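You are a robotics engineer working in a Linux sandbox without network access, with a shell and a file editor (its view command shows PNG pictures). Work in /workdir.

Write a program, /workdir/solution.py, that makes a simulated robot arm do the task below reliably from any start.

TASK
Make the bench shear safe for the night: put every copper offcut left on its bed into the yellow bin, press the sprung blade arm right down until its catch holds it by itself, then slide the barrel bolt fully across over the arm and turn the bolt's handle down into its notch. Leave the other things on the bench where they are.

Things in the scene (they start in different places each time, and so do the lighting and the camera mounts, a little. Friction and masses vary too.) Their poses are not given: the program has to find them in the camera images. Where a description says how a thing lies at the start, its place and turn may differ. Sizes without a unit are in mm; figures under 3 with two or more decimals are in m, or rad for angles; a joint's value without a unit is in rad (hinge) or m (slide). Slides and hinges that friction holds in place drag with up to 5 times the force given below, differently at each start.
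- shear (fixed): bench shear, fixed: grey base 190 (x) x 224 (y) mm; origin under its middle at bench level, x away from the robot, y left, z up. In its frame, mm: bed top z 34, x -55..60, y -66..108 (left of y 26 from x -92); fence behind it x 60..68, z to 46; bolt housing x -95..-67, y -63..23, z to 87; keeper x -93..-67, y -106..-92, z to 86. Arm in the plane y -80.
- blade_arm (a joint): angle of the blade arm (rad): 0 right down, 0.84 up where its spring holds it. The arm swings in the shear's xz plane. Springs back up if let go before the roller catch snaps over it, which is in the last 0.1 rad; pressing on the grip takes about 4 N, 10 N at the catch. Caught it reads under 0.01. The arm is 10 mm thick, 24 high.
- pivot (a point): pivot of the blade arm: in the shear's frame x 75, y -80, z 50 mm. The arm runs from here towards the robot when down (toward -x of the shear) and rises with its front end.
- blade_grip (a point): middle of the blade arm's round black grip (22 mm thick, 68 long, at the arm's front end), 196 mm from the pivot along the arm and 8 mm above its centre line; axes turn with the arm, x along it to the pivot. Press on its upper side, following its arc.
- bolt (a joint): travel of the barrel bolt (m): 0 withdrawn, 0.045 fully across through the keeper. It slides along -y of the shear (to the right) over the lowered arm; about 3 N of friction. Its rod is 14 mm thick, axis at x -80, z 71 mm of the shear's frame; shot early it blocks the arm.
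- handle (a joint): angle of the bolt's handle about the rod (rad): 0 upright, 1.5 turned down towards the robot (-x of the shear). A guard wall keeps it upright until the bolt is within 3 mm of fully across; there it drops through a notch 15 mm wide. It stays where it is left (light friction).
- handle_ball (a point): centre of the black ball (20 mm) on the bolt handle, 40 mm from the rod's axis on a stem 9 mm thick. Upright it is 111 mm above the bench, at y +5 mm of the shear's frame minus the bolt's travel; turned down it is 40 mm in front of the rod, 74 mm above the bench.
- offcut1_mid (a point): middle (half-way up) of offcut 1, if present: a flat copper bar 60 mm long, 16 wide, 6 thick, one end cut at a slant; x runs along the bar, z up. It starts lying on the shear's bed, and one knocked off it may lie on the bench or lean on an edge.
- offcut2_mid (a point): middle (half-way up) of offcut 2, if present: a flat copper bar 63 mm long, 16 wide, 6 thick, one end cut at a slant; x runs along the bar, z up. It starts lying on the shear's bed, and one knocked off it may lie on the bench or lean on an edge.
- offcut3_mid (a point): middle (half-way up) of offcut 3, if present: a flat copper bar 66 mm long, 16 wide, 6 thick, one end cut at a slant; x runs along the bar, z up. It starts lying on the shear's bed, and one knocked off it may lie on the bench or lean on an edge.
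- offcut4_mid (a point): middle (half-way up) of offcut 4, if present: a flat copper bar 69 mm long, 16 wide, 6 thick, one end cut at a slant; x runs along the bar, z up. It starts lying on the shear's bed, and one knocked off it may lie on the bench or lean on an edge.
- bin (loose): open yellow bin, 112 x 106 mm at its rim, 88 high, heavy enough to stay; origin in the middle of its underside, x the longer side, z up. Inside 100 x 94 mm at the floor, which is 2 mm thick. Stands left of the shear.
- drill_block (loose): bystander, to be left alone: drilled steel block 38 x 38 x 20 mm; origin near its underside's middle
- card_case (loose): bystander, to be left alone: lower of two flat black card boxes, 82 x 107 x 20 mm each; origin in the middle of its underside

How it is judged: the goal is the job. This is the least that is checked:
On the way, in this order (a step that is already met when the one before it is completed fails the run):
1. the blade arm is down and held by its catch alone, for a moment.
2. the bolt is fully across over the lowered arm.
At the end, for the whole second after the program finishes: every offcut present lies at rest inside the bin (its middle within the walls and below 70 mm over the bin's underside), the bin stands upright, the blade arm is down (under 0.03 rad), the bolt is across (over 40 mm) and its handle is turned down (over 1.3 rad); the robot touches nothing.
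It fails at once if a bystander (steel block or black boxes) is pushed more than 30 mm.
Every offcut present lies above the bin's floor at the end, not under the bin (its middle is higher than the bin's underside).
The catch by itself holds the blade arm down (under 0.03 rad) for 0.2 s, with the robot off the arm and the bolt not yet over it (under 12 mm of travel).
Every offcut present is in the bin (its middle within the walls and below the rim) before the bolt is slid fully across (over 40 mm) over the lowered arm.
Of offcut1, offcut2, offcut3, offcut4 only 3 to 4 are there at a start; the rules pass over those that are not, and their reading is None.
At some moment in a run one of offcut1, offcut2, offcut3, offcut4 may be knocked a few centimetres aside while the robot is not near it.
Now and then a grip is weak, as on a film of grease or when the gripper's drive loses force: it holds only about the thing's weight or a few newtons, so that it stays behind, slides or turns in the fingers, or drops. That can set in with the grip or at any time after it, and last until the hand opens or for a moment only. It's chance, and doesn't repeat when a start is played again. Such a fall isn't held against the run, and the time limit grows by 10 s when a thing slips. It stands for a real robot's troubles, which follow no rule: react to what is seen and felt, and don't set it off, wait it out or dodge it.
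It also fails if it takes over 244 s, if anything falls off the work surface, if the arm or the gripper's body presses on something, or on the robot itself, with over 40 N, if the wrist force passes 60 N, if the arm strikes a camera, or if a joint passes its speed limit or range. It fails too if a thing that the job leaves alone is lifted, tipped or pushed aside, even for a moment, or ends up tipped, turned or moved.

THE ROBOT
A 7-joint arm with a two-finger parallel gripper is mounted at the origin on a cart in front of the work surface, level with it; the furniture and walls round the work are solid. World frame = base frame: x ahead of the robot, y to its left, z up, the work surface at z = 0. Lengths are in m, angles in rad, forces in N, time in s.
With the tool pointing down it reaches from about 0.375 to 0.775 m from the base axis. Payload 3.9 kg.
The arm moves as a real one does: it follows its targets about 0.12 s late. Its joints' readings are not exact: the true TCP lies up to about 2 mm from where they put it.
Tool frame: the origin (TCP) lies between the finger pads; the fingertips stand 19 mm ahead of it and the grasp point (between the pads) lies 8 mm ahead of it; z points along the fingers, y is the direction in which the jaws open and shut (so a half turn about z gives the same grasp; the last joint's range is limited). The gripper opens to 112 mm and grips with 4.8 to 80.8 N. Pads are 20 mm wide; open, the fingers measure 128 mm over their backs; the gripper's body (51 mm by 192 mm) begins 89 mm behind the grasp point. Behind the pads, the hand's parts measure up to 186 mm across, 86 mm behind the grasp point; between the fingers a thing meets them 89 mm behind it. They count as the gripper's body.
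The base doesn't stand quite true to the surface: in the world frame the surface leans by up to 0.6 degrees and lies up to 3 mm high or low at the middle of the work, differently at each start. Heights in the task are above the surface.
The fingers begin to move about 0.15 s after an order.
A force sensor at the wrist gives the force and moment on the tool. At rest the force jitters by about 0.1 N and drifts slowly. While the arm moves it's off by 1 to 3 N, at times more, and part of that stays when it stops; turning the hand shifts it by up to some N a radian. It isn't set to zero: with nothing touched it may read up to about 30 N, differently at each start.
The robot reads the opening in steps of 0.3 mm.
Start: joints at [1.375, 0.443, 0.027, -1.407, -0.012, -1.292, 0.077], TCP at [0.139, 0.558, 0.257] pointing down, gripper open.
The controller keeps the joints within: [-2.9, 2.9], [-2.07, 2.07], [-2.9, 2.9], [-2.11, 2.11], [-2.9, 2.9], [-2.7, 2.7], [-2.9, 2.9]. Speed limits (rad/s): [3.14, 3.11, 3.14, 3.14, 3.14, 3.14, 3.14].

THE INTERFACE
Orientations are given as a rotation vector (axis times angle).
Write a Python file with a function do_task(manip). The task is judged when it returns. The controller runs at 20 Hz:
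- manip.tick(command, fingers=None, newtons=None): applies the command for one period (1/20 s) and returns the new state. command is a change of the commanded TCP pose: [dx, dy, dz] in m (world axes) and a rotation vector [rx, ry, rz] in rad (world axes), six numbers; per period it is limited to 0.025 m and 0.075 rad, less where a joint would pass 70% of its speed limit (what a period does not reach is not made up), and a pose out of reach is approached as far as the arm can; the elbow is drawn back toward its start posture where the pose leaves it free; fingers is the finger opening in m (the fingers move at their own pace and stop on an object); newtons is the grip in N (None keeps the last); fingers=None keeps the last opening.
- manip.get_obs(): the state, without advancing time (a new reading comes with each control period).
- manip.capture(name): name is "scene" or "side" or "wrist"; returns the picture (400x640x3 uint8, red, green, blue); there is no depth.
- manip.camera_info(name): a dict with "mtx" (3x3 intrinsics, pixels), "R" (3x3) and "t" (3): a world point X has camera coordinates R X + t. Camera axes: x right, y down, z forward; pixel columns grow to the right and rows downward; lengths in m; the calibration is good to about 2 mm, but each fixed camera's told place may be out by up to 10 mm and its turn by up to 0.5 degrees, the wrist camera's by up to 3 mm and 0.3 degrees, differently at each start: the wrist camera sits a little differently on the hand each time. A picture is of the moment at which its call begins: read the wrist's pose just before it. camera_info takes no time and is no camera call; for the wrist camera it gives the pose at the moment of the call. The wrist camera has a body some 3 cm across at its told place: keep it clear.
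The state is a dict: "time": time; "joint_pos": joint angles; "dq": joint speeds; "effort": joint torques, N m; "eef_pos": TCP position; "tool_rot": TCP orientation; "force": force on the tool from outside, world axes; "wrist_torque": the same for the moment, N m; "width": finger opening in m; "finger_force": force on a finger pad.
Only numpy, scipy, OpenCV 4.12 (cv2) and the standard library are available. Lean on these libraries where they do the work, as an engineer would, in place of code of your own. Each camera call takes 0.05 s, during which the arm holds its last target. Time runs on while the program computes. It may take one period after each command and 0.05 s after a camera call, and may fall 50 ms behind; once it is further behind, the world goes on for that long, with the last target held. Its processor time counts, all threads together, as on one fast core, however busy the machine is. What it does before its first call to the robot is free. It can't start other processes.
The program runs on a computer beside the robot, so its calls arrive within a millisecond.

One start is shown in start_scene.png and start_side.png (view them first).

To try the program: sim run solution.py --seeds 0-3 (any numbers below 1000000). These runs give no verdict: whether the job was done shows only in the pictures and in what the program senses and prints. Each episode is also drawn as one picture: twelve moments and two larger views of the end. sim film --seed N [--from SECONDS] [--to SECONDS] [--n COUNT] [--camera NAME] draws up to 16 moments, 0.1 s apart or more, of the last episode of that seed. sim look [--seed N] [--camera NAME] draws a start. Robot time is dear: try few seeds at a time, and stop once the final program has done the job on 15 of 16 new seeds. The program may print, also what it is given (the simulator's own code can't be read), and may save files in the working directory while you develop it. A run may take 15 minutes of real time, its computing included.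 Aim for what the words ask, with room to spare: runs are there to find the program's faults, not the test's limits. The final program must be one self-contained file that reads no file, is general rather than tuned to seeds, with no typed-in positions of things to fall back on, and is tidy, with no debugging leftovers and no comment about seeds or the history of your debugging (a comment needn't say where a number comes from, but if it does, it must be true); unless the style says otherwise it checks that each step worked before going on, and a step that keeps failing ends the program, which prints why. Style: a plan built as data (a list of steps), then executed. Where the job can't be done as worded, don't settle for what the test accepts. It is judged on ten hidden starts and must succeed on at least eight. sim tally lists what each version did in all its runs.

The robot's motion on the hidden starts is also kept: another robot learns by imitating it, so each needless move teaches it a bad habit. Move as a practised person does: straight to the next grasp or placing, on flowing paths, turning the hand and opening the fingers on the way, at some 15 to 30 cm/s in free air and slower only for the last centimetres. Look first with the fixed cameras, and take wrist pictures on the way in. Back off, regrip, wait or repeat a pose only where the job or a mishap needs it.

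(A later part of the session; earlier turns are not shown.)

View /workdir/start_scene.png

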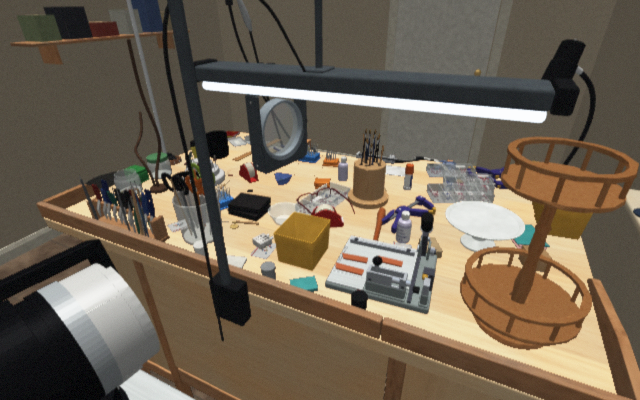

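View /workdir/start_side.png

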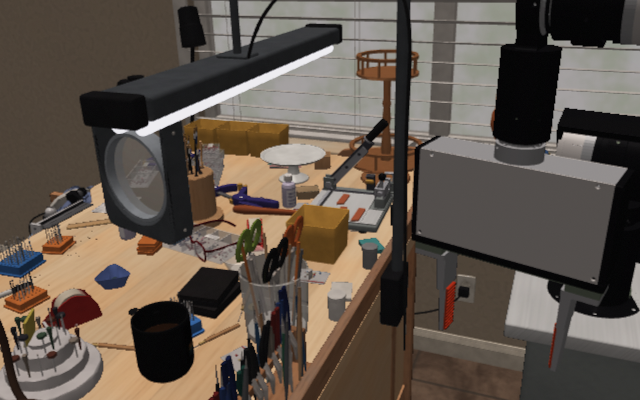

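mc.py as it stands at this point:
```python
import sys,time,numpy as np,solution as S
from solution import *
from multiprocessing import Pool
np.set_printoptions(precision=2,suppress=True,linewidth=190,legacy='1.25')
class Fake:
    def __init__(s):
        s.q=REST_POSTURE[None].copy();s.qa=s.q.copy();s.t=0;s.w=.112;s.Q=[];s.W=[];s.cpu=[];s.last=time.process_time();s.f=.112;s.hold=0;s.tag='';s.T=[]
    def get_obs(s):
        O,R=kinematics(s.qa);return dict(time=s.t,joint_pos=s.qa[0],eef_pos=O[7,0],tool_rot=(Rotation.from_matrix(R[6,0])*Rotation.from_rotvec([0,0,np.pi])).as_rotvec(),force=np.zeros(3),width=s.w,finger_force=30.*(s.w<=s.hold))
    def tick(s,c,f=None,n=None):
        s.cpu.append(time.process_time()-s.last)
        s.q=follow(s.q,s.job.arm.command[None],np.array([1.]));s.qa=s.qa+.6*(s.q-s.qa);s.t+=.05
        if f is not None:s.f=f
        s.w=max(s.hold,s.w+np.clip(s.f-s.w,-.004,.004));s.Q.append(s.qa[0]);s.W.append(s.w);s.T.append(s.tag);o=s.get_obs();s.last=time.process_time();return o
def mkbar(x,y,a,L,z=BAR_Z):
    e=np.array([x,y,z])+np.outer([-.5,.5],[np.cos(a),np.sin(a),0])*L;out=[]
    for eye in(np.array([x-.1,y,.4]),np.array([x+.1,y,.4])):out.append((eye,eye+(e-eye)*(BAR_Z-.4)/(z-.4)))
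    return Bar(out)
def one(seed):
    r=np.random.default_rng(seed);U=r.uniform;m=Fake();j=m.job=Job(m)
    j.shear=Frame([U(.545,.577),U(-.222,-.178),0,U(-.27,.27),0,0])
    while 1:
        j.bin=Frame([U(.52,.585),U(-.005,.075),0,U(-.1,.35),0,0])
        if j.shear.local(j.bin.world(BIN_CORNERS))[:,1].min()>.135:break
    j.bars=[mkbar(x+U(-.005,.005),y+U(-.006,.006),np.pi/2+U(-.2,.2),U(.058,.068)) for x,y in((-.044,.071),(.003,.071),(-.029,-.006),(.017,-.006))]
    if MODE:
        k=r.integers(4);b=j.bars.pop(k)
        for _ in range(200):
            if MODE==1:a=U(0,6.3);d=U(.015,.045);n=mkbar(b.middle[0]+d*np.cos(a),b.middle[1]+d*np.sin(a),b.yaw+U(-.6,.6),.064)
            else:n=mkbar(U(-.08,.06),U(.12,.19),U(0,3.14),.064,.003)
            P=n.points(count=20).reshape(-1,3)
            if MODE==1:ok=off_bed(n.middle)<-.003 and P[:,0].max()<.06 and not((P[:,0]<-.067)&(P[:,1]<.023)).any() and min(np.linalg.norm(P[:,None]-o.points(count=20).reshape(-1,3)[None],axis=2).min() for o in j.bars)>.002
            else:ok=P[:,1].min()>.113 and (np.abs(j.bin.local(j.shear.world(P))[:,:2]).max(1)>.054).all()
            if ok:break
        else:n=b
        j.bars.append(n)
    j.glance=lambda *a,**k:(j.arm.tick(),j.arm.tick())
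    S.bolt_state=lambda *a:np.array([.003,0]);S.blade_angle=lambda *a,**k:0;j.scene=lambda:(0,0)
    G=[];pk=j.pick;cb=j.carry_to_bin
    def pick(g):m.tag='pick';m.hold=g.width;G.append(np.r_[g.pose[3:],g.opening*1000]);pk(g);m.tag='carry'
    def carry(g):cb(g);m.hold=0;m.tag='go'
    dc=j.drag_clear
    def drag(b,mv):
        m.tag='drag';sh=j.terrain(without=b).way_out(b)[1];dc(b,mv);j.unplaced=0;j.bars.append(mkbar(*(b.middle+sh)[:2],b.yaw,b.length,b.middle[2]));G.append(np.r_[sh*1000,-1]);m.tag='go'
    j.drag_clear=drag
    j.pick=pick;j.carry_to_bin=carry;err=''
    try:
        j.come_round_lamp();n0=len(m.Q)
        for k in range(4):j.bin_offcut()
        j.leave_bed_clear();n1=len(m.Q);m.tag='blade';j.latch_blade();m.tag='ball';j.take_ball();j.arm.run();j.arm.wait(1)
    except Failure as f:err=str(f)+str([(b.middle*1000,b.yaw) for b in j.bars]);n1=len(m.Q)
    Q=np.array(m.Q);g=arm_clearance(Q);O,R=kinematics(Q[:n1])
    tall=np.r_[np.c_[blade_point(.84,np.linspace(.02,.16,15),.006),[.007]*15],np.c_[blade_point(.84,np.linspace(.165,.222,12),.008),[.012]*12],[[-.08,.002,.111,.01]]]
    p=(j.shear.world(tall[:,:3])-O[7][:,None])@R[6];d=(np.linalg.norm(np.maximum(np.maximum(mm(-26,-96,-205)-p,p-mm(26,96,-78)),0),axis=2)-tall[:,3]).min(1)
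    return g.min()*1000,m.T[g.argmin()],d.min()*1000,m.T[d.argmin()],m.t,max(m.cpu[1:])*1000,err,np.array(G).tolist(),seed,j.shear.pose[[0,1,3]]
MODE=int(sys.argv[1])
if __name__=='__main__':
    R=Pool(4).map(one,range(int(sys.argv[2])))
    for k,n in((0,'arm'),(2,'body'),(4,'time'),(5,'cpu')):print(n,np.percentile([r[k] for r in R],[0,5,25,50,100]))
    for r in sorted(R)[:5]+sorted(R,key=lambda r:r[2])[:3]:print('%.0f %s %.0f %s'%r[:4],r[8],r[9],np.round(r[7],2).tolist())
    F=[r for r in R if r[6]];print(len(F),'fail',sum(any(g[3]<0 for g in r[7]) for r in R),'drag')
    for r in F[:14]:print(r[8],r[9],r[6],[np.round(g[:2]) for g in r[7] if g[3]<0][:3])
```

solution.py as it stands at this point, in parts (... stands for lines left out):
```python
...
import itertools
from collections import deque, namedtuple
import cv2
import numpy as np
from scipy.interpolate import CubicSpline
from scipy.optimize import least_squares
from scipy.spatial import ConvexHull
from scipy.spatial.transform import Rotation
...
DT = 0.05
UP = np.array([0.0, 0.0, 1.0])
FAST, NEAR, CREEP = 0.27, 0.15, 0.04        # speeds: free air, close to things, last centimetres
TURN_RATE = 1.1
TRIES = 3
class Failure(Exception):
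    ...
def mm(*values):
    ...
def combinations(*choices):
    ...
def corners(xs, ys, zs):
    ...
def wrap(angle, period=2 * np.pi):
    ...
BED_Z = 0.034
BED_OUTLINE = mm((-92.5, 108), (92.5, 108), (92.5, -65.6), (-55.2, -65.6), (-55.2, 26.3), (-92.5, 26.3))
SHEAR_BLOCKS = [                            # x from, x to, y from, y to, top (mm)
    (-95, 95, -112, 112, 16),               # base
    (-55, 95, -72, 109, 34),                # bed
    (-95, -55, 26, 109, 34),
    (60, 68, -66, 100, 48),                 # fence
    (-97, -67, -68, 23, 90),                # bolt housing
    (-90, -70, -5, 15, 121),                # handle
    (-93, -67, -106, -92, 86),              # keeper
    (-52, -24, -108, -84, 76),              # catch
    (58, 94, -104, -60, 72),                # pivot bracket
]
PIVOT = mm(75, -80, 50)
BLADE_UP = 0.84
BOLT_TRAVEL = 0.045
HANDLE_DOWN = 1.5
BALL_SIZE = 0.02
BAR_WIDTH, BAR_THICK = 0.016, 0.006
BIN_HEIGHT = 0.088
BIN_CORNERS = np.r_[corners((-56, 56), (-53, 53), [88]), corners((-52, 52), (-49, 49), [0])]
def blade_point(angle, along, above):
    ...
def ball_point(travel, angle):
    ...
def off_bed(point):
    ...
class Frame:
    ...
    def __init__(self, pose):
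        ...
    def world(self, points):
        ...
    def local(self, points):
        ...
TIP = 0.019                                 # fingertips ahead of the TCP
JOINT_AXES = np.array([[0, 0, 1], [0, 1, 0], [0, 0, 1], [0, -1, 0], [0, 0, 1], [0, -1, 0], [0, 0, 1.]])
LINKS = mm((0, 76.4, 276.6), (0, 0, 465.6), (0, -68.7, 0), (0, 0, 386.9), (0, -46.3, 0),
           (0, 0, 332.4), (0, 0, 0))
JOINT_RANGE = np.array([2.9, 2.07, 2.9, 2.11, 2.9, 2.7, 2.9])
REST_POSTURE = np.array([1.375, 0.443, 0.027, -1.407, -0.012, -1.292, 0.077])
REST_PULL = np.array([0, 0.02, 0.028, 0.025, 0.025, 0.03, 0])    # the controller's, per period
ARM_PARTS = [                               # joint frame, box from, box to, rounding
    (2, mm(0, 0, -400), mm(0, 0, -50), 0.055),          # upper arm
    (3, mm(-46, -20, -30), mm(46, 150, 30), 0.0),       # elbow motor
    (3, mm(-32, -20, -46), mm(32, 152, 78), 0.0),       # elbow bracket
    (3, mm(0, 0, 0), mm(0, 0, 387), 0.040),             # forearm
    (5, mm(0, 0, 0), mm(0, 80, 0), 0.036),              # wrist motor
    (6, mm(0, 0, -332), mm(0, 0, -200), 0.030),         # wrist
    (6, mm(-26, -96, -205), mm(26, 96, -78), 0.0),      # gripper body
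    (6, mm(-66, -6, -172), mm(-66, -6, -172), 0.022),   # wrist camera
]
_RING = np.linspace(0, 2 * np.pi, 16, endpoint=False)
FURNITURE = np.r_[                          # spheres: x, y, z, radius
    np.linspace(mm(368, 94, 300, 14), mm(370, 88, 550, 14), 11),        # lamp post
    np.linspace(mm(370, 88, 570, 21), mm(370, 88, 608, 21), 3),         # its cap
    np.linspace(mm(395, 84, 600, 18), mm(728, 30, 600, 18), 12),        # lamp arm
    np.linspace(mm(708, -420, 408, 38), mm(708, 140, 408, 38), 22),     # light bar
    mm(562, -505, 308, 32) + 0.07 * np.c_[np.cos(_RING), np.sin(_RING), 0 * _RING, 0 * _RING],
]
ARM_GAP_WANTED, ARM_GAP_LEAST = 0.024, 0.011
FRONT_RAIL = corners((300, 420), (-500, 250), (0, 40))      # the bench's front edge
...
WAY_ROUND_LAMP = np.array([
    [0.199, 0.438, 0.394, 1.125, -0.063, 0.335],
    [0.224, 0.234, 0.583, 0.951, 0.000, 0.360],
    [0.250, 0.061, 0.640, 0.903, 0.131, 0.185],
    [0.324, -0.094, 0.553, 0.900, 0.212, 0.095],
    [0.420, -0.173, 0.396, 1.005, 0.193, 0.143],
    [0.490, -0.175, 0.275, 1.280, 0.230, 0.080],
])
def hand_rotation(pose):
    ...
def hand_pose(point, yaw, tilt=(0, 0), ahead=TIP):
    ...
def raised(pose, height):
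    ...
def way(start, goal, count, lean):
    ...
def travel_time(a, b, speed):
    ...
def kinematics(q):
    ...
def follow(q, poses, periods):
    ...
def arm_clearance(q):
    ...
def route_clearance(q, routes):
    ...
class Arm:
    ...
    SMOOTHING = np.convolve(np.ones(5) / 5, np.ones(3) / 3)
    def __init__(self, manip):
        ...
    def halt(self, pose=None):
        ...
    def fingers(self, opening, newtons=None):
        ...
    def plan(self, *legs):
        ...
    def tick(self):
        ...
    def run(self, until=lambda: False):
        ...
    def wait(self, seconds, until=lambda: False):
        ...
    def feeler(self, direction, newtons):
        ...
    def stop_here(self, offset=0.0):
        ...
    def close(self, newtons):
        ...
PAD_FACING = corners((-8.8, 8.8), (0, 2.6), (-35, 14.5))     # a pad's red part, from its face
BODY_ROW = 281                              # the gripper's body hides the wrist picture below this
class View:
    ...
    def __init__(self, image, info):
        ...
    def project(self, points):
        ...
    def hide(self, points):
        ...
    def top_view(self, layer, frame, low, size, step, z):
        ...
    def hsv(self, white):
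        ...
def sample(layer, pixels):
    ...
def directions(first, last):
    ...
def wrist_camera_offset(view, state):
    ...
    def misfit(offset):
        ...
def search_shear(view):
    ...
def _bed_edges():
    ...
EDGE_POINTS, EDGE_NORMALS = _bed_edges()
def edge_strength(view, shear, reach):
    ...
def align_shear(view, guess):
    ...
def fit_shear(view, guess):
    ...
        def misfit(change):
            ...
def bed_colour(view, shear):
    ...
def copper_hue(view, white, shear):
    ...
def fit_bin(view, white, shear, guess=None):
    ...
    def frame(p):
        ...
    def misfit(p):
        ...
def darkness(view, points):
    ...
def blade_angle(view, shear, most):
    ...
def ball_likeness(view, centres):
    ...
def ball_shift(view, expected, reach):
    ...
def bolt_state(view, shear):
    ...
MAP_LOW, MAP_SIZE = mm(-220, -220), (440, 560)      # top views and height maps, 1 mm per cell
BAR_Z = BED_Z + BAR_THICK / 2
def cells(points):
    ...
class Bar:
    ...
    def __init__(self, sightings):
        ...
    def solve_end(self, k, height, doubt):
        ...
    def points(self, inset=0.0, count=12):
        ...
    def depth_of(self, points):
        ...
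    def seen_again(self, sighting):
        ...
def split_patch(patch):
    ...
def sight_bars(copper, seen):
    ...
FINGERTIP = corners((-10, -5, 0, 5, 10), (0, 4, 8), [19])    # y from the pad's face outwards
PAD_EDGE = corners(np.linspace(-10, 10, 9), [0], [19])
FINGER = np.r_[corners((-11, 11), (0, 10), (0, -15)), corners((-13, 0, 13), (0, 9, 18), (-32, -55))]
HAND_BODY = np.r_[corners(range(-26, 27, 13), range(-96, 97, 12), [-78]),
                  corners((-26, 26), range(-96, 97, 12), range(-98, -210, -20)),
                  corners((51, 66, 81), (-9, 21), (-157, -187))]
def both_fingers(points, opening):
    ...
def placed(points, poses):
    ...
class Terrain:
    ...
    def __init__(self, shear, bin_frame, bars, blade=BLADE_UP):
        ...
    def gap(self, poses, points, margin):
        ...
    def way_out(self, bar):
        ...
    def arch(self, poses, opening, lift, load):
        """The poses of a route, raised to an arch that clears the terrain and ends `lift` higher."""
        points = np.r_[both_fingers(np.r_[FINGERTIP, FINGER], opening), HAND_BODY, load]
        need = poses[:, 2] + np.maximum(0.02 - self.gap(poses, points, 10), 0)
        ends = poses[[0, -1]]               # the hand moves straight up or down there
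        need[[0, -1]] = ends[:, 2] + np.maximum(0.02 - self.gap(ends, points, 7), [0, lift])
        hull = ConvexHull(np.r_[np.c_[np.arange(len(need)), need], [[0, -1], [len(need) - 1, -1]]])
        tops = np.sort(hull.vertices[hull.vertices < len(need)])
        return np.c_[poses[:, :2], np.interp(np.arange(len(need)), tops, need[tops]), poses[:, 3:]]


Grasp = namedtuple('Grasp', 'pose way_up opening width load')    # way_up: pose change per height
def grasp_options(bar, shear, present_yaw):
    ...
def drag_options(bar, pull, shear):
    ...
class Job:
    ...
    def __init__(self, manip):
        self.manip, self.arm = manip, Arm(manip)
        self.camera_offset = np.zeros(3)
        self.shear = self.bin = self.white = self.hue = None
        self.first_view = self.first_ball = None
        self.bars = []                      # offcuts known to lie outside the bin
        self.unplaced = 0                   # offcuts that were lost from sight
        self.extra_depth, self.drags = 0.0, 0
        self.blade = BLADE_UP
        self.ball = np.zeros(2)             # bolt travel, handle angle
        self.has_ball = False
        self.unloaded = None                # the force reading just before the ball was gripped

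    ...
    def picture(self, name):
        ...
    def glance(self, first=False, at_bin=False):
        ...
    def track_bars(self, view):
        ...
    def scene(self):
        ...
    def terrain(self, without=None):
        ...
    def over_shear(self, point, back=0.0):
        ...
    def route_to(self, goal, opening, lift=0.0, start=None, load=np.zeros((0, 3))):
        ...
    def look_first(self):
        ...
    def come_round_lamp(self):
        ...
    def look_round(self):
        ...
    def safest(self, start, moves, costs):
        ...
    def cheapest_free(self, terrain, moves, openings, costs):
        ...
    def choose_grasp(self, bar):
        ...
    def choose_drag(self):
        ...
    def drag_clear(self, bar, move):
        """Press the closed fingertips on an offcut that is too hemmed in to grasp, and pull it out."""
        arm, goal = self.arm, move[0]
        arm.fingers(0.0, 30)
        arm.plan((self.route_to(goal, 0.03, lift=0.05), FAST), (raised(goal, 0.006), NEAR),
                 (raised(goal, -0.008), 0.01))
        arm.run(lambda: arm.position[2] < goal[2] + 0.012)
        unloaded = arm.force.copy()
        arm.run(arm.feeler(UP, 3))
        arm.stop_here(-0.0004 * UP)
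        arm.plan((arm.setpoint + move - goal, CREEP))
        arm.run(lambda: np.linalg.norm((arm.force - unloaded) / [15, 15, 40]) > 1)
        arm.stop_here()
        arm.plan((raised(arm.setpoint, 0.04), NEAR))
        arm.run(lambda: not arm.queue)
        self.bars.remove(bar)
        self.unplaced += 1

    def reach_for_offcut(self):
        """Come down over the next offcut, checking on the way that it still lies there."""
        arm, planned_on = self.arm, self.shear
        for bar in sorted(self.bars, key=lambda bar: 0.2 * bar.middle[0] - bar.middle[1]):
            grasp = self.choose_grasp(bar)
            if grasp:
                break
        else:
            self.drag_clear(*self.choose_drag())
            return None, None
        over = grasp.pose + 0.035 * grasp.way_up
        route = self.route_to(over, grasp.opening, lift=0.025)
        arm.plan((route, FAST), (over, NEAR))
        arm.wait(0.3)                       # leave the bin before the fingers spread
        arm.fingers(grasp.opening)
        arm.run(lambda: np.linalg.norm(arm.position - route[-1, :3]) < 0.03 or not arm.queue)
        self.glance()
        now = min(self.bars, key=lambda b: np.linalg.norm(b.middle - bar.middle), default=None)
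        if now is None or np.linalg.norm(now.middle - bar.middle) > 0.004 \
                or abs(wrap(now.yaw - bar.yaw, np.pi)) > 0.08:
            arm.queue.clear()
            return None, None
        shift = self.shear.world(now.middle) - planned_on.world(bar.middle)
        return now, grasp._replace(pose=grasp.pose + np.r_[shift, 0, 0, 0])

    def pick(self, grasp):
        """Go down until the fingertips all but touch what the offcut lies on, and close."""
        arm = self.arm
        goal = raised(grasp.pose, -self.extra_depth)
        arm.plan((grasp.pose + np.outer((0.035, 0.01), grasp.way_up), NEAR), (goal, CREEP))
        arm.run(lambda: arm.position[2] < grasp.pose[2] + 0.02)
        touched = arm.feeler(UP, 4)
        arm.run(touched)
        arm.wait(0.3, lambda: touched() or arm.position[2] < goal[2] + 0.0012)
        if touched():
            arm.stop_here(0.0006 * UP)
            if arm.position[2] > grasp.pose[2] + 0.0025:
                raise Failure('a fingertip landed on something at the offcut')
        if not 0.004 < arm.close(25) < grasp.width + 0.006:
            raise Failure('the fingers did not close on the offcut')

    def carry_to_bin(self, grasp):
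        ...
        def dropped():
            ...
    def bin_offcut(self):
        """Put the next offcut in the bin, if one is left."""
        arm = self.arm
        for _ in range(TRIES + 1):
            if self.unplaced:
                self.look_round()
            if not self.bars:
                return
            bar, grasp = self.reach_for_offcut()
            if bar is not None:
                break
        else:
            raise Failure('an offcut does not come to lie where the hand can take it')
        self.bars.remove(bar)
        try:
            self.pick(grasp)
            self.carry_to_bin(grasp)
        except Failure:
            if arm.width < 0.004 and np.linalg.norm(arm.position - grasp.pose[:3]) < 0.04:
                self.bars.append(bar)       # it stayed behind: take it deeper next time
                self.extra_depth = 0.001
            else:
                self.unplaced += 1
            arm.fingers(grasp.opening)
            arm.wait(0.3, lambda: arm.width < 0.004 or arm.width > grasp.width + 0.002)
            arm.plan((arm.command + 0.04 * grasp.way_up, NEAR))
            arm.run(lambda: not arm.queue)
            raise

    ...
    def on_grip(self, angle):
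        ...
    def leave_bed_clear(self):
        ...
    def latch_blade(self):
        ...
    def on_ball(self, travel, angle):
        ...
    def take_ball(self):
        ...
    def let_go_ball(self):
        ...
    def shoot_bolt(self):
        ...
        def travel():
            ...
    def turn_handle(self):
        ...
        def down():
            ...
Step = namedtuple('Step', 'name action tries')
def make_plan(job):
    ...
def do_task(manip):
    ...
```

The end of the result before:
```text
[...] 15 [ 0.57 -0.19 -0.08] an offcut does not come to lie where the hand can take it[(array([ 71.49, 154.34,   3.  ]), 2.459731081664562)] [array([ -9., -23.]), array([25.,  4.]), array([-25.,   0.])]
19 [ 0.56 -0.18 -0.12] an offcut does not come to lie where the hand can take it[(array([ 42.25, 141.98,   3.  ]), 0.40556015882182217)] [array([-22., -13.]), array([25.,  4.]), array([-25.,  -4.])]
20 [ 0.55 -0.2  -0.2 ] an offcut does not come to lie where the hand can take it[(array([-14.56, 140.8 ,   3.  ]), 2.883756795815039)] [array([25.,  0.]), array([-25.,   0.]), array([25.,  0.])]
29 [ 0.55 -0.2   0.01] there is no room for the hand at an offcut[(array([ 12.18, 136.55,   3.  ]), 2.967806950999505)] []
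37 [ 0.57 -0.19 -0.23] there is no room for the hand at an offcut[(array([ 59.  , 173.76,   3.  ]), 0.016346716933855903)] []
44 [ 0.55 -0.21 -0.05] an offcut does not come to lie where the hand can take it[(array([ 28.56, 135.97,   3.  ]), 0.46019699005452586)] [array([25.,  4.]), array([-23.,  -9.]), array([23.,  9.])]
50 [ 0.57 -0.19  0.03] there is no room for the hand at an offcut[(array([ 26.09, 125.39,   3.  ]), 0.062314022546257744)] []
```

```bash
cd /workdir && cat > e15.py <<'EOF'
exec(open('ed.py').read())
between("        points = np.r_[both_fingers(np.r_[FINGERTIP, FINGER], opening)","        hull = ConvexHull",'''        hand = np.r_[both_fingers(np.r_[FINGERTIP, FINGER], opening), HAND_BODY]
        gaps = np.r_[self.gap(poses[:1], hand, 7),          # it moves straight up or down at the ends
                     self.gap(poses[1:-1], np.r_[hand, load], 10),
                     self.gap(poses[-1:], np.r_[hand, load], 7).clip(max=0.02 - lift)]
        need = poses[:, 2] + np.maximum(0.02 - gaps, 0)
''')
save()
EOF
python3 e15.py; export OMP_NUM_THREADS=1 OPENBLAS_NUM_THREADS=1; python3 mc.py 1 160 | cut -c1-200|head -22; unset OMP_NUM_THREADS; sed -i 's/print(mv);//' dev3.py; sim run dev3.py --seeds 12 2>&1 | grep -v drawn;  python3 an.py 3906336030 | grep -e pick -e min
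```

```text
arm [ 7.73 12.88 20.26 21.31 24.52]
body [-2.23  5.14  7.79  9.8  13.26]
time [16.85 26.1  26.7  27.2  36.45]
cpu [45.35 51.14 55.74 58.85 91.8 ]
8 pick 10 carry 110 [ 0.57 -0.2   0.11] [[1.52, 0.25, -0.01, 30.0], [1.51, 0.3, -0.02, 30.0], [1.66, 0.1, 0.01, 30.0], [1.79, 0.0, 0.0, 30.0]]
9 pick 11 carry 125 [ 0.57 -0.2  -0.06] [[1.6, 0.3, 0.01, 30.0], [1.33, 0.29, -0.07, 30.0], [1.62, 0.1, 0.0, 23.0], [1.52, 0.0, 0.0, 41.2]]
10 pick 11 carry 124 [ 0.57 -0.19  0.25] [[1.8, 0.24, 0.06, 30.0], [1.84, 0.34, 0.09, 30.0], [2.12, 0.11, 0.02, 30.0], [1.89, 0.14, 0.05, 30.0]]
10 pick 6 carry 56 [ 0.57 -0.22  0.26] [[1.87, 0.19, 0.06, 30.0], [1.98, 0.18, 0.08, 30.0], [1.77, 0.05, 0.01, 30.0], [1.65, 0.0, -0.04, 23.0]]
10 pick 10 carry 76 [ 0.57 -0.18  0.1 ] [[1.49, 0.3, -0.02, 30.0], [1.47, 0.35, -0.04, 30.0], [1.65, 0.15, -0.03, 30.0], [1.53, 0.05, -0.04, 42.6]]
21 pick -2 drag 21 [ 0.57 -0.2   0.11] [[1.69, 0.25, 0.03, 30.0], [1.7, 0.3, 0.04, 30.0], [1.57, 0.15, 0.0, 30.0], [-16.07, 19.15, 0.0, -1.0], [1.63, 0.1, -0.03, 30.0]]
22 go -1 drag 14 [ 0.57 -0.21  0.11] [[1.67, 0.25, 0.02, 30.0], [1.56, 0.25, -0.0, 30.0], [1.57, 0.1, 0.0, 30.0], [-12.5, 21.65, 0.0, -1.0], [1.3, 0.09, -0.07, 30.0]]
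19 pick -1 drag 6 [ 0.56 -0.21 -0.07] [[1.57, 0.25, 0.0, 30.0], [1.3, 0.29, -0.08, 30.0], [1.32, 0.1, -0.02, 30.0], [-12.5, 21.65, 0.0, -1.0], [1.33, 0.1, -0.02, 30.0]]
2 fail 20 drag
145 [ 0.56 -0.21  0.2 ] there is no room for the hand at an offcut[(array([ 46.32, -44.63,  37.  ]), 1.5315231327812524)] []
157 [ 0.55 -0.18 -0.06] there is no room for the hand at an offcut[(array([-38.7 , -54.27,  36.56]), 1.4980997841214494)] []
seed 12: ran (60.2 s)
  peaks (forces smoothed over 0.04 s; joint_speed as a share of its limit): {'wrist_N': 27.59, 'joint_speed': 0.38}
  printed:
    7.3 drop [-47.8457  87.4562 100.8635]
    bin offcut 1 (if there is one): the offcut slipped out of the fingers
    8.2 look_round 4
    14.8 look_round 3
    16.5 drag [11.  4. 37.] 1.48352986419518
    19.6 look_round 3
    29.0 drag [-28.3643 130.5782   3.0191] 0.4895569925419193
    31.9 look_round 1
    33.6 drag [-28.0483 130.368    3.0009] 0.48148059703411983
    37.0 look_round 1
    38.6 drag [ -7.6708 139.6432   2.9993] 0.5479624354136597
    42.2 look_round 1
    bin offcut 4 (if there is one): the offcut slipped out of the fingers
    bin offcut 4 (if there is one): the offcut slipped out of the fingers
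    bin offcut 4 (if there is one): the offcut slipped out of the fingers
    bin offcut 4 (if there is one): the fingers did not close on the offcut
    bin offcut 4 (if there is one): the fingers did not close on the offcut
    Stopped: could not bin offcut 4 (if there is one).
    log 3906336030
1 run
min clear 0.01859267428206876 37.2 gaps []
pick 5.65 6.80 [0. 0.] 0.84 [ 525.2  -96.8   57.4 1315.2  338.6  -88.5   30. ]
pick 10.75 11.90 [0. 0.] 0.84 [ 571.7 -116.4   56.3 1282.   287.6  -85.4   30. ]
pick 21.70 22.70 [0. 0.] 0.84 [ 556.6 -165.8   55.8 1253.2  190.   -62.4   23. ]
pick 25.85 27.00 [0. 0.] 0.84 [ 585.4 -195.3   55.8 1319.9  145.3  -37.2   30. ]
pick 45.00 46.20 [0. 0.] 0.84 [ 591.5  -53.4   23.7 1190.6  417.9 -167.    42.6]
pick 48.25 49.50 [0. 0.] 0.84 [ 597.7  -55.3   23.8 1304.3  434.1 -118.5   41.2]
pick 51.95 53.15 [0. 0.] 0.84 [ 600.1  -53.2   24.8 1180.4  416.1 -171.3   30. ]
pick 54.90 56.20 [0. 0.] 0.84 [ 600.6  -53.9   29.1 1179.9  416.1 -171.4   30. ]
pick 57.00 58.30 [0. 0.] 0.84 [ 600.9  -54.4   28.2 1179.9  416.1 -171.4   30. ]
```

```bash
cd /workdir && python3 an.py 3906336030 | grep glance | tail -12; python3 an.py 3906336030 45.5 46.9;python3 an.py 3906336030 52.6 53.7;  python3 an.py 3906336030 55.6 56.3; sim film --seed 12 --from 45.6 --to 47.0 --n 8 --camera wrist | tail -1
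```

```text
   38.2 glance [ 558.7 -184.2    1.3 -160.5    0.5   -6.5] 0 [[-8.0, 140.0, 3.0]]
   43.1 glance [ 559.3 -184.3    0.4 -162.     0.4   -6.7] 0 [[12.0, 143.0, 3.0]]
   43.5 glance [ 558.6 -184.2    1.2 -163.7    0.3   -6.8] 0 [[12.0, 142.0, 3.0]]
   44.9 glance [ 558.6 -184.2    1.2 -163.7    0.3   -6.8] 0 [[13.0, 143.0, 3.0]]
   47.5 glance [ 558.6 -184.2    1.2 -163.7    0.3   -6.8] 0 [[19.0, 142.0, 3.0]]
   48.1 glance [ 558.6 -184.2    1.2 -163.7    0.3   -6.8] 0 [[18.0, 142.0, 3.0]]
   50.8 glance [ 558.6 -184.2    1.2 -163.7    0.3   -6.8] 0 [[21.0, 145.0, 3.0]]
   51.3 glance [ 558.6 -184.2    1.2 -163.7    0.3   -6.8] 0 [[22.0, 144.0, 11.0]]
   51.8 glance [ 558.6 -184.2    1.2 -163.7    0.3   -6.8] 0 [[22.0, 144.0, 12.0]]
   54.2 glance [ 558.6 -184.2    1.2 -163.7    0.3   -6.8] 0 [[22.0, 143.0, 16.0]]
   54.8 glance [ 558.6 -184.2    1.2 -163.7    0.3   -6.8] 0 [[22.0, 143.0, 16.0]]
   56.9 glance [ 558.6 -184.2    1.2 -163.7    0.3   -6.8] 0 [[23.0, 143.0, 16.0]]
min clear 0.01859267428206876 37.2 gaps []
45.50 [ 12.7 136.   16.8] err [-0.3  3.6 -5.3] F [0. 0. 0.] w 42.5 ff 1.9 cl 36
45.55 [ 12.7 137.7  13.4] err [-0.2  2.9 -3.9] F [-0.1 -0.  -1. ] w 42.5 ff 1.6 cl 35
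45.60 [ 12.7 139.   10.8] err [-0.   2.3 -2.9] F [-0.4 -0.6 -1.8] w 42.5 ff 1.2 cl 35
45.65 [ 12.8 140.    9. ] err [ 0.1  1.8 -2.2] F [-0.4 -1.5 -2.3] w 42.5 ff 0.9 cl 35
45.70 [ 12.8 140.8   7.6] err [ 0.1  1.4 -1.7] F [-0.4 -2.  -3.1] w 42.5 ff 0.5 cl 35
45.75 [ 12.9 141.5   6.6] err [ 0.1  1.  -1.2] F [-0.4 -2.2 -4.1] w 42.5 ff 0.2 cl 35
45.80 [ 12.9 142.    6.1] err [ 0.   0.6 -0.8] F [-0.3 -2.  -4.2] w 42.5 ff 0.0 cl 34
45.85 [ 13.  142.4   5.8] err [-0.   0.2 -0.6] F [-0.2 -2.2 -4.5] w 42.5 ff 0.0 cl 34
45.90 [ 13.1 142.9   5.8] err [-0.1 -0.3 -0.6] F [-0.3 -2.2 -4.2] w 42.5 ff 0.0 cl 34
45.95 [ 13.2 143.4   5.8] err [-0.2 -0.8 -0.6] F [-0.4 -2.4 -4.3] w 42.5 ff 0.0 cl 34
46.00 [ 13.2 143.9   5.8] err [-0.2 -1.3 -0.6] F [-0.4 -2.3 -4.3] w 39.9 ff 0.0 cl 34
46.05 [ 13.1 144.2   5.7] err [-0.1 -1.5 -0.5] F [-0.3 -2.4 -4.3] w 35.0 ff 0.0 cl 34
46.10 [ 12.9 144.3   5.6] err [ 0.  -1.7 -0.4] F [-0.3 -2.6 -4.4] w 29.0 ff 0.0 cl 34
46.15 [ 12.8 144.6   5.6] err [ 0.2 -2.  -0.4] F [-0.4 -2.5 -4.1] w 23.0 ff 0.2 cl 34
46.20 [ 12.9 144.9   5.6] err [-0.  -2.2 -0.4] F [-0.5 -3.2  4.1] w 17.0 ff 19.3 cl 34
46.25 [ 13.  145.1   5.6] err [-0.1 -2.5 -0.4] F [-0.7 -3.7  4.5] w 16.2 ff 20.0 cl 34
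46.30 [ 13.  145.3   5.6] err [-0.1 -2.9  0. ] F [-0.2 -4.   5. ] w 16.2 ff 20.2 cl 34
46.35 [ 13.  145.4   5.6] err [-0.3 -3.6  1.4] F [-0.2 -4.   5.7] w 16.2 ff 20.3 cl 34
46.40 [ 13.  145.3   5.6] err [-0.5 -4.8  4.1] F [ 0.3 -1.2  4.2] w 16.2 ff 20.1 cl 34
46.45 [ 12.5 144.7   6.4] err [-0.4 -6.1  7.3] F [-0.6 -1.9  1.6] w 14.6 ff 20.8 cl 34
46.50 [ 11.2 143.6   9. ] err [ 0.3 -7.5 10.2] F [-1.2 -2.  -0.2] w 8.1 ff 5.9 cl 35
46.55 [  9.6 142.   13. ] err [ 1.2 -8.9 12.5] F [-0.5 -1.8 -5.1] w 2.9 ff 0.0 cl 36
46.60 [  8.  140.   18.6] err [ 2.2 -9.8 13.7] F [-1.2 -1.9 -4.1] w 1.0 ff 0.0 cl 36
46.65 [  7.2 137.8  24.4] err [ 2.9 -7.8  8.4] F [-1.1 -2.4 -3.4] w 0.5 ff 0.0 cl 37
46.70 [  7.9 135.9  28.9] err [ 2.1 -6.5  5.2] F [-0.4 -2.4 -3.8] w 0.5 ff 0.0 cl 38
46.75 [  8.5 134.1  32.3] err [ 1.3 -6.   4.5] F [-0.2 -1.7 -4.5] w 3.1 ff 0.0 cl 38
46.80 [  8.5 132.   35.4] err [ 1.  -5.8  5.4] F [-0.3 -1.7 -4.5] w 8.1 ff 0.0 cl 39
46.85 [  8.1 129.5  39.3] err [ 0.8 -5.8  7. ] F [-0.2 -2.1 -4.2] w 14.1 ff 0.0 cl 40
46.90 [  7.7 126.5  44.4] err [ 0.6 -5.8  8.2] F [-0.7 -2.  -4.7] w 20.1 ff 0.0 cl 42
min clear 0.01859267428206876 37.2 gaps []
52.60 [ 21.1 141.4   9.5] err [ 0.2  1.8 -2.1] F [0. 0. 0.] w 30.0 ff 0.0 cl 39
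52.65 [ 21.3 142.3   8.2] err [ 0.1  1.3 -1.8] F [-0.1 -0.4  0.3] w 30.0 ff 0.0 cl 39
52.70 [ 21.5 143.    7.2] err [-0.   0.9 -1.5] F [ 0.2 -0.5 -0.1] w 30.0 ff 0.0 cl 39
52.75 [ 21.6 143.5   6.5] err [-0.1  0.5 -1.2] F [ 0.3 -0.4 -0.1] w 30.0 ff 0.0 cl 39
52.80 [ 21.6 143.9   6.1] err [-0.1  0.2 -0.9] F [ 0.2 -0.3 -0.1] w 30.0 ff 0.0 cl 38
52.85 [ 21.7 144.1   6. ] err [-0.1 -0.  -0.8] F [ 0.  -0.4  0. ] w 30.0 ff 0.0 cl 38
52.90 [ 21.7 144.2   6. ] err [-0.2 -0.2 -0.8] F [ 0.1 -0.5  0.1] w 30.0 ff 0.0 cl 38
52.95 [ 21.7 144.4   6. ] err [-0.2 -0.3 -0.8] F [ 0.1 -0.5 -0.1] w 30.0 ff 0.0 cl 38
53.00 [ 21.7 144.6   6. ] err [-0.2 -0.5 -0.8] F [ 0.1 -0.5  0. ] w 27.4 ff 0.0 cl 38
53.05 [ 21.7 144.8   6. ] err [-0.2 -0.7 -0.7] F [ 0.2 -0.4  0. ] w 22.2 ff 0.0 cl 38
53.10 [ 21.7 144.9   6. ] err [-0.2 -0.8 -0.7] F [ 0.2 -0.4 -0. ] w 16.4 ff 0.1 cl 38
53.15 [ 21.7 145.1   6. ] err [-0.1 -1.  -0.7] F [ 0.3 -0.5 -0.1] w 12.8 ff 24.9 cl 38
53.20 [ 21.6 145.3   6. ] err [-0.1 -1.2 -0.7] F [-0.1 -0.7 -0.3] w 12.5 ff 24.9 cl 38
53.25 [ 21.6 145.4   6. ] err [-0.1 -1.5 -0.3] F [ 0.  -0.5 -0.3] w 12.5 ff 24.8 cl 38
53.30 [ 21.6 145.5   6. ] err [-0.3 -2.2  1.1] F [ 0.1 -0.5 -0.5] w 12.5 ff 24.8 cl 38
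53.35 [ 21.7 145.5   6.1] err [-0.6 -3.5  3.7] F [ 1.  -0.7  5.9] w 11.7 ff 28.5 cl 38
53.40 [ 20.8 145.8   6.6] err [-0.2 -5.7  7.2] F [ 0.5 -0.8 -2.6] w 11.7 ff 26.8 cl 38
53.45 [ 19.1 145.3   9.2] err [ 0.9 -7.7 10.1] F [ 0.1 -0.4 -2.7] w 11.5 ff 26.4 cl 38
53.50 [ 17.3 144.   13.8] err [ 2.  -9.3 11.8] F [-0.   0.4 -2.1] w 11.5 ff 26.1 cl 39
53.55 [ 15.8 142.   20. ] err [  2.8 -10.2  12.4] F [-0.8 -0.9 -0.7] w 7.8 ff 0.0 cl 40
53.60 [ 15.2 139.3  27.5] err [  2.8 -10.   12. ] F [-0.1 -0.2 -0.2] w 2.9 ff 0.0 cl 40
53.65 [ 15.7 135.8  35.7] err [ 1.9 -8.1 11.4] F [-0.8 -0.8  0.5] w 1.0 ff 0.0 cl 41
53.70 [ 16.9 132.3  42.9] err [ 0.8 -4.9  4.7] F [-0.2 -0.8  1.4] w 0.5 ff 0.0 cl 42
min clear 0.01859267428206876 37.2 gaps []
55.60 [ 22.  142.8  12.5] err [ 0.   0.3 -2. ] F [0. 0. 0.] w 30.0 ff 0.0 cl 39
55.65 [ 22.2 143.2  11.5] err [-0.1  0.1 -1.6] F [-0.1  0.2 -0.2] w 30.0 ff 0.0 cl 39
55.70 [ 22.2 143.5  10.8] err [-0.1 -0.  -1.3] F [ 0.1  0.1 -0.1] w 30.0 ff 0.0 cl 39
55.75 [ 22.3 143.6  10.4] err [-0.1 -0.1 -1. ] F [-0.   0.1 -0. ] w 30.0 ff 0.0 cl 39
55.80 [ 22.3 143.7  10.3] err [-0.2 -0.2 -0.8] F [ 0.   0.  -0.1] w 30.0 ff 0.0 cl 39
55.85 [ 22.3 143.8  10.3] err [-0.2 -0.3 -0.8] F [-0.1 -0.1  0.1] w 30.0 ff 0.0 cl 39
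55.90 [ 22.3 143.8  10.3] err [-0.2 -0.4 -0.8] F [-0.1  0.  -0. ] w 30.0 ff 0.0 cl 39
55.95 [ 22.3 143.9  10.3] err [-0.2 -0.4 -0.8] F [ 0.  -0.  -0.1] w 27.4 ff 0.0 cl 39
56.00 [ 22.3 144.   10.2] err [-0.2 -0.5 -0.8] F [-0.1 -0.1  0. ] w 22.2 ff 0.0 cl 39
56.05 [ 22.3 144.1  10.2] err [-0.2 -0.6 -0.8] F [ 0.1 -0.   0.1] w 16.4 ff 0.0 cl 39
56.10 [ 22.3 144.2  10.2] err [-0.1 -0.7 -0.8] F [ 0.1 -0.   0. ] w 10.4 ff 0.0 cl 39
56.15 [ 22.3 144.3  10.2] err [-0.1 -0.8 -0.8] F [-0.   0.1  0.1] w 4.4 ff 0.0 cl 39
56.20 [ 22.3 144.4  10.2] err [-0.1 -0.9 -0.8] F [-0.   0.1  0. ] w 1.6 ff 0.0 cl 39
56.25 [ 22.3 144.4  10.2] err [-0.1 -0.9 -0.8] F [-0. -0.  0.] w 0.5 ff 0.0 cl 39
56.30 [ 22.3 144.5  10.2] err [-0.2 -1.2 -0.3] F [ 0.1 -0.1  0.1] w 0.5 ff 0.0 cl 39
picture: /workdir/pics/part_2_12.png
```

```bash
cd /workdir && cat > e16.py <<'EOF'
exec(open('ed.py').read())
between("    def pick(self","        if touched():",'''    def pick(self, grasp, by_feel):
        """Go down until the fingertips all but touch what the offcut lies on, and close.

        Where the height from the pictures is in doubt, the fingertips feel for the surface.
        """
        arm = self.arm
        goal = raised(grasp.pose, -0.004 * by_feel)
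        arm.plan((grasp.pose + np.outer((0.035, 0.01), grasp.way_up), NEAR), (grasp.pose, CREEP),
                 (goal, 0.01))
        arm.run(lambda: arm.position[2] < grasp.pose[2] + (0.004 if by_feel else 0.02))
        touched = arm.feeler(UP, 4)
        arm.run(touched)
        arm.wait(0.3, lambda: touched() or arm.position[2] < goal[2] + 0.0012)
''')
between("        self.bars.remove(bar)\n        try:","            arm.fingers(grasp.opening)\n            arm.wait(0.3, lambda: arm.width < 0.004",'''        self.bars.remove(bar)
        on_bed = off_bed(bar.middle) < 0
        try:
            self.pick(grasp, by_feel=self.slipped or not on_bed)
            self.carry_to_bin(grasp)
            self.slipped = False
        except Failure:
            self.slipped = True
            if on_bed and arm.width < 0.004 and np.linalg.norm(arm.position - grasp.pose[:3]) < 0.04:
                self.bars.append(bar)       # it stayed behind
            else:
                self.unplaced += 1
''')
rep("        self.extra_depth, self.drags = 0.0, 0\n","        self.slipped, self.drags = False, 0\n")
save()
s=open('mc.py').read()
s=s.replace("def pick(g):","def pick(g,**k):").replace("pk(g)","pk(g,**k)")
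open('mc.py','w').write(s)
EOF
python3 e16.py; sim run dev3.py --seeds 12 2>&1 | grep -v drawn;  python3 an.py 3906336030 | grep -e pick -e min
```

```text
seed 12: ran (67.65 s)
  peaks (forces smoothed over 0.04 s; joint_speed as a share of its limit): {'wrist_N': 27.5, 'joint_speed': 0.35}
  printed:
    7.3 drop [-47.8457  87.4562 100.8635]
    bin offcut 1 (if there is one): the offcut slipped out of the fingers
    8.2 look_round 4
    14.9 look_round 3
    16.6 drag [11.  4. 37.] 1.4835298641951804
    19.8 look_round 3
    bin offcut 3 (if there is one): the offcut slipped out of the fingers
    An offcut that was lost from sight shows nowhere outside the bin.
    28.8 look_round 1
    31.2 drag [-28.0592 130.1713   3.019 ] 0.4910048449432247
    34.5 look_round 1
    36.1 drag [ -9.4375 137.5109   2.9996] 0.5284229000862435
    39.4 look_round 1
    41.3 drag [  9.9054 142.0716   2.9978] 0.5940019097107431
    44.7 look_round 1
    bin offcut 3 (if there is one): the offcut slipped out of the fingers
    50.2 look_round 1
    bin offcut 3 (if there is one): the offcut slipped out of the fingers
    55.0 look_round 1
    bin offcut 3 (if there is one): the offcut slipped out of the fingers
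    61.2 look_round 1
    bin offcut 3 (if there is one): the offcut slipped out of the fingers
    Stopped: could not bin offcut 3 (if there is one).
    log 3906336030
1 run
min clear 0.02382576282670652 17.4 gaps []
pick 5.65 6.80 [0. 0.] 0.84 [ 525.2  -96.8   57.4 1315.2  338.6  -88.5   30. ]
pick 10.75 11.95 [0. 0.] 0.84 [ 571.7 -116.4   56.3 1282.   287.6  -85.4   30. ]
pick 21.85 22.85 [0. 0.] 0.84 [ 556.5 -166.    55.6 1274.3  191.3  -58.4   23. ]
pick 26.00 27.15 [0. 0.] 0.84 [ 585.3 -195.2   55.8 1320.3  145.3  -37.2   30. ]
pick 47.85 49.40 [0. 0.] 0.84 [ 608.8  -53.2   23.6 1217.2  422.2 -155.8   49.6]
pick 52.70 54.15 [0. 0.] 0.84 [ 609.4  -51.5   24.  1042.5  518.2 -302.5   30. ]
pick 58.90 60.45 [0. 0.] 0.84 [ 624.3  -58.7   24.7 1324.1  378.1 -136.5   49.6]
pick 63.75 65.20 [0. 0.] 0.84 [ 622.4  -54.9   24.1 1214.2  421.7 -157.1   30. ]
```

```bash
cd /workdir && python3 an.py 3906336030 26.9 28.6 2; python3 an.py 3906336030 48.7 50; python3 an.py 3906336030 53.7 54.7;  sim film --seed 12 --from 48.9 --to 50.0 --n 8 --camera wrist | tail -1
```

```text
min clear 0.02382576282670652 17.4 gaps []
26.90 [27.8 -3.4 37.1] err [-0.1  0.1 -0.8] F [0. 0. 0.] w 30.0 ff 0.0 cl 30
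27.00 [27.8 -3.3 37. ] err [-0.1 -0.1 -0.7] F [ 0.1  0.1 -0.1] w 27.4 ff 0.0 cl 30
27.10 [27.7 -3.1 36.8] err [-0.  -0.2 -0.5] F [-1.   0.3  0.3] w 16.4 ff 0.1 cl 30
27.20 [27.8 -3.1 36.8] err [-0.1 -0.2 -0.5] F [-0.4  0.2  2.4] w 15.1 ff 25.0 cl 30
27.30 [27.9 -3.1 36.8] err [-0.1 -0.2  1.5] F [-0.3  0.1  3.4] w 15.1 ff 25.0 cl 30
27.40 [26.7 -2.9 37.2] err [ 1.  -0.5  8.6] F [ 1.   0.  -1.8] w 15.1 ff 25.0 cl 30
27.50 [23.3 -1.9 44.6] err [ 4.2 -0.8 14.1] F [-0.6  0.4 -1.9] w 15.1 ff 25.0 cl 31
27.60 [24.4 -1.2 59.9] err [ 1.3  4.4 12.1] F [-0.3 -0.  -0.8] w 15.1 ff 25.0 cl 33
27.70 [26.   3.9 76.6] err [-4.8 14.9  6.4] F [ 1.  -1.6 -0.3] w 15.1 ff 25.0 cl 36
27.80 [19.  22.3 88.1] err [-4.8 19.6  3.8] F [-0.8 -0.7  0. ] w 15.1 ff 25.0 cl 30
27.90 [12.  46.3 97.2] err [-5.2 20.5  3.2] F [-0.9 -1.  -0.7] w 15.1 ff 25.0 cl 24
28.00 [  4.7  71.1 106. ] err [-5.4 20.4  2.9] F [-0.3 -0.2 -0.5] w 15.1 ff 25.0 cl 26
28.10 [ -2.7  95.8 114.7] err [-5.6 20.4  2.8] F [-0.3  0.1 -0.7] w 15.1 ff 25.0 cl 36
28.20 [-10.1 120.3 123. ] err [-5.9 20.5  2.2] F [ 0.3  0.1 -1.1] w 15.1 ff 25.0 cl 48
28.30 [-17.5 145.8 130. ] err [-6.4 20.1  0.4] F [ 0.5 -0.6  0.3] w 15.7 ff 5.8 cl 47
28.40 [-25.1 173.1 134. ] err [-6.3 16.4 -2.8] F [0.6 1.1 0.7] w 6.0 ff 0.0 cl 47
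28.50 [-31.6 195.9 133. ] err [-5.   9.7 -7.2] F [-0.3  1.3  0.2] w 0.8 ff 0.0 cl 42
28.60 [-35.7 207.1 130.4] err [-0.9 -1.5 -2.5] F [ 0.1  2.  -1. ] w 0.5 ff 0.0 cl 34
min clear 0.02382576282670652 17.4 gaps []
48.70 [ 30.3 145.5   5. ] err [-0.3 -0.3 -1.6] F [0. 0. 0.] w 49.6 ff 0.0 cl 35
48.75 [ 30.4 146.    4.5] err [-0.3 -0.8 -1.6] F [ 0.  -0.2  0. ] w 49.6 ff 0.0 cl 35
48.80 [ 30.4 146.4   4. ] err [-0.3 -1.2 -1.6] F [ 0.2 -0.1  0.2] w 49.6 ff 0.0 cl 35
48.85 [ 30.5 146.8   3.6] err [-0.4 -1.6 -1.6] F [-0.5 -1.6  1.9] w 49.6 ff 0.9 cl 35
48.90 [ 30.5 146.9   3.4] err [-0.5 -1.7 -1.7] F [-1.8 -3.6  5. ] w 49.6 ff 2.5 cl 35
48.95 [ 30.5 146.8   3.2] err [-0.5 -1.6 -1.7] F [-2.3 -3.7  7.1] w 49.6 ff 3.6 cl 35
49.00 [ 30.5 146.8   3.2] err [0.  0.  0.8] F [-2.1 -4.3  7.8] w 49.6 ff 3.9 cl 35
49.05 [ 30.5 146.9   3.2] err [ 0.  -0.   0.8] F [-1.8 -4.8  8.4] w 49.6 ff 4.2 cl 35
49.10 [ 31.  147.    3.2] err [-0.5 -0.2  0.8] F [ 3.  -2.7  6.8] w 47.0 ff 3.4 cl 35
49.15 [ 31.2 147.6   3.2] err [-0.6 -0.8  0.7] F [ 2.4 -1.9  5.7] w 42.0 ff 2.9 cl 35
49.20 [ 31.2 148.4   3.3] err [-0.7 -1.5  0.7] F [ 2.3 -1.4  4.1] w 36.0 ff 2.2 cl 35
49.25 [ 31.2 148.8   3.3] err [-0.7 -1.9  0.6] F [ 2.  -0.7  4.2] w 30.0 ff 2.1 cl 35
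49.30 [ 31.2 149.    3.3] err [-0.6 -2.2  0.7] F [ 2.1 -0.6  5.2] w 23.8 ff 2.8 cl 35
49.35 [ 31.1 149.2   3.3] err [-0.6 -2.3  0.7] F [ 1.4 -0.8  6.3] w 17.5 ff 6.8 cl 35
49.40 [ 31.  149.3   3.2] err [-0.5 -2.5  0.7] F [-0.6 -1.4  7.6] w 15.9 ff 24.9 cl 35
49.45 [ 31.1 149.5   3.3] err [-0.6 -2.7  0.7] F [ 1.2 -1.2  6.1] w 15.1 ff 19.6 cl 35
49.50 [ 30.9 150.    3.2] err [-0.4 -3.3  1.2] F [-0.2 -0.3  5.8] w 15.4 ff 14.6 cl 35
49.55 [ 30.8 150.2   3.2] err [-0.5 -4.1  2.6] F [ 0.1 -0.3  6.8] w 15.7 ff 13.8 cl 35
49.60 [ 30.6 150.1   3.3] err [-0.5 -5.4  5.2] F [0.3 0.5 1.8] w 15.7 ff 11.8 cl 35
49.65 [ 29.4 149.4   4.5] err [ 0.3 -6.5  8. ] F [-0.3 -0.  -1.2] w 15.4 ff 12.8 cl 35
49.70 [ 28.  147.9   7.6] err [ 1.2 -7.6 10.3] F [-0.1  0.1 -1.7] w 15.4 ff 13.3 cl 36
49.75 [ 26.8 145.8  12.7] err [ 1.9 -8.4 11.6] F [-0.3  0.7 -1.5] w 15.1 ff 13.3 cl 37
49.80 [ 25.6 143.2  19.1] err [ 2.6 -8.8 12. ] F [-0.5  0.1 -0.4] w 14.6 ff 12.9 cl 38
49.85 [ 24.6 140.6  26.4] err [ 3.1 -8.6 11.7] F [-0.5  0.2 -1. ] w 5.2 ff 0.0 cl 38
49.90 [ 24.8 137.9  34.4] err [ 2.3 -7.4 11.1] F [ 0.4  0.1 -0.6] w 1.8 ff 0.0 cl 39
49.95 [ 25.3 135.1  42.9] err [ 1.1 -5.1 11.1] F [-0.5 -1.   0.7] w 0.5 ff 0.0 cl 39
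50.00 [ 26.  132.9  50.2] err [ 0.4 -3.1  4.2] F [-0.7 -0.3  1.7] w 0.5 ff 0.0 cl 39
min clear 0.02382576282670652 17.4 gaps []
53.70 [ 32.8 149.9   5. ] err [-0.1 -0.6 -1.4] F [0. 0. 0.] w 30.0 ff 0.0 cl 61
53.75 [ 32.7 150.2   4.5] err [-0.1 -1.  -1.3] F [ 0.1 -0.3  0.7] w 30.0 ff 0.4 cl 61
53.80 [ 32.9 150.4   4.2] err [-0.2 -1.1 -1.3] F [-1.  -2.3  3.8] w 30.0 ff 1.9 cl 61
53.85 [ 32.9 150.4   4. ] err [-0.2 -1.1 -1.3] F [-1.9 -3.7  6. ] w 30.0 ff 3.0 cl 61
53.90 [ 32.9 150.4   4. ] err [-0.  -0.1  0.7] F [-2.  -4.   5.5] w 30.0 ff 2.7 cl 61
53.95 [ 32.9 150.4   4. ] err [-0.  -0.1  0.7] F [-2.1 -4.3  5.3] w 30.0 ff 2.7 cl 61
54.00 [ 33.2 150.7   4.1] err [-0.3 -0.3  0.7] F [ 2.  -1.7  3.9] w 27.4 ff 1.9 cl 61
54.05 [ 33.3 151.3   4.2] err [-0.4 -0.9  0.6] F [ 1.5 -0.6  2.5] w 22.2 ff 1.2 cl 61
54.10 [ 33.3 151.8   4.3] err [-0.4 -1.5  0.5] F [ 1.2 -0.4  1.7] w 16.4 ff 0.7 cl 61
54.15 [ 33.1 152.2   4.3] err [-0.3 -1.8  0.5] F [ 1.  -1.5  3.1] w 14.9 ff 25.3 cl 61
54.20 [ 33.1 152.3   4.3] err [-0.2 -2.   0.5] F [ 1.  -1.7  3.6] w 14.9 ff 25.4 cl 61
54.25 [ 33.  152.4   4.3] err [-0.3 -2.3  0.9] F [ 1.6 -1.4  5. ] w 14.9 ff 25.4 cl 61
54.30 [ 33.  152.4   4.2] err [-0.5 -3.1  2.2] F [ 2.3 -1.1  6.4] w 14.9 ff 25.4 cl 61
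54.35 [ 32.6 152.2   4.4] err [-0.8 -4.4  4.5] F [ 1.2  0.2 -1. ] w 14.9 ff 25.0 cl 61
54.40 [ 31.1 151.7   5.8] err [-0.1 -6.3  6.8] F [ 0.3  0.2 -1.7] w 14.9 ff 25.0 cl 61
54.45 [ 29.6 150.7   9.2] err [ 0.2 -8.4  8.4] F [-0.3  0.4 -1.9] w 14.9 ff 25.0 cl 61
54.50 [ 28.6 148.7  14.4] err [ -0.3 -10.1   9. ] F [ 0.6  1.3 -4.2] w 14.9 ff 24.9 cl 60
54.55 [ 27.7 145.7  20.7] err [ -0.7 -10.9   9. ] F [ 1.4  2.2 -4.9] w 14.9 ff 25.0 cl 60
54.60 [ 26.4 141.9  27.4] err [ -0.7 -10.5   8.7] F [ 1.8  5.1 -8.4] w 14.9 ff 25.0 cl 60
54.65 [ 24.9 138.   34.4] err [-0.2 -9.1  8.5] F [ 1.4 -0.3 -0.2] w 8.4 ff 0.0 cl 60
54.70 [ 23.9 132.9  41.2] err [-0.3 -5.5  9.2] F [ 0.7 -1.2 -0.4] w 2.9 ff 0.0 cl 60
picture: /workdir/pics/part_3_12.png
```

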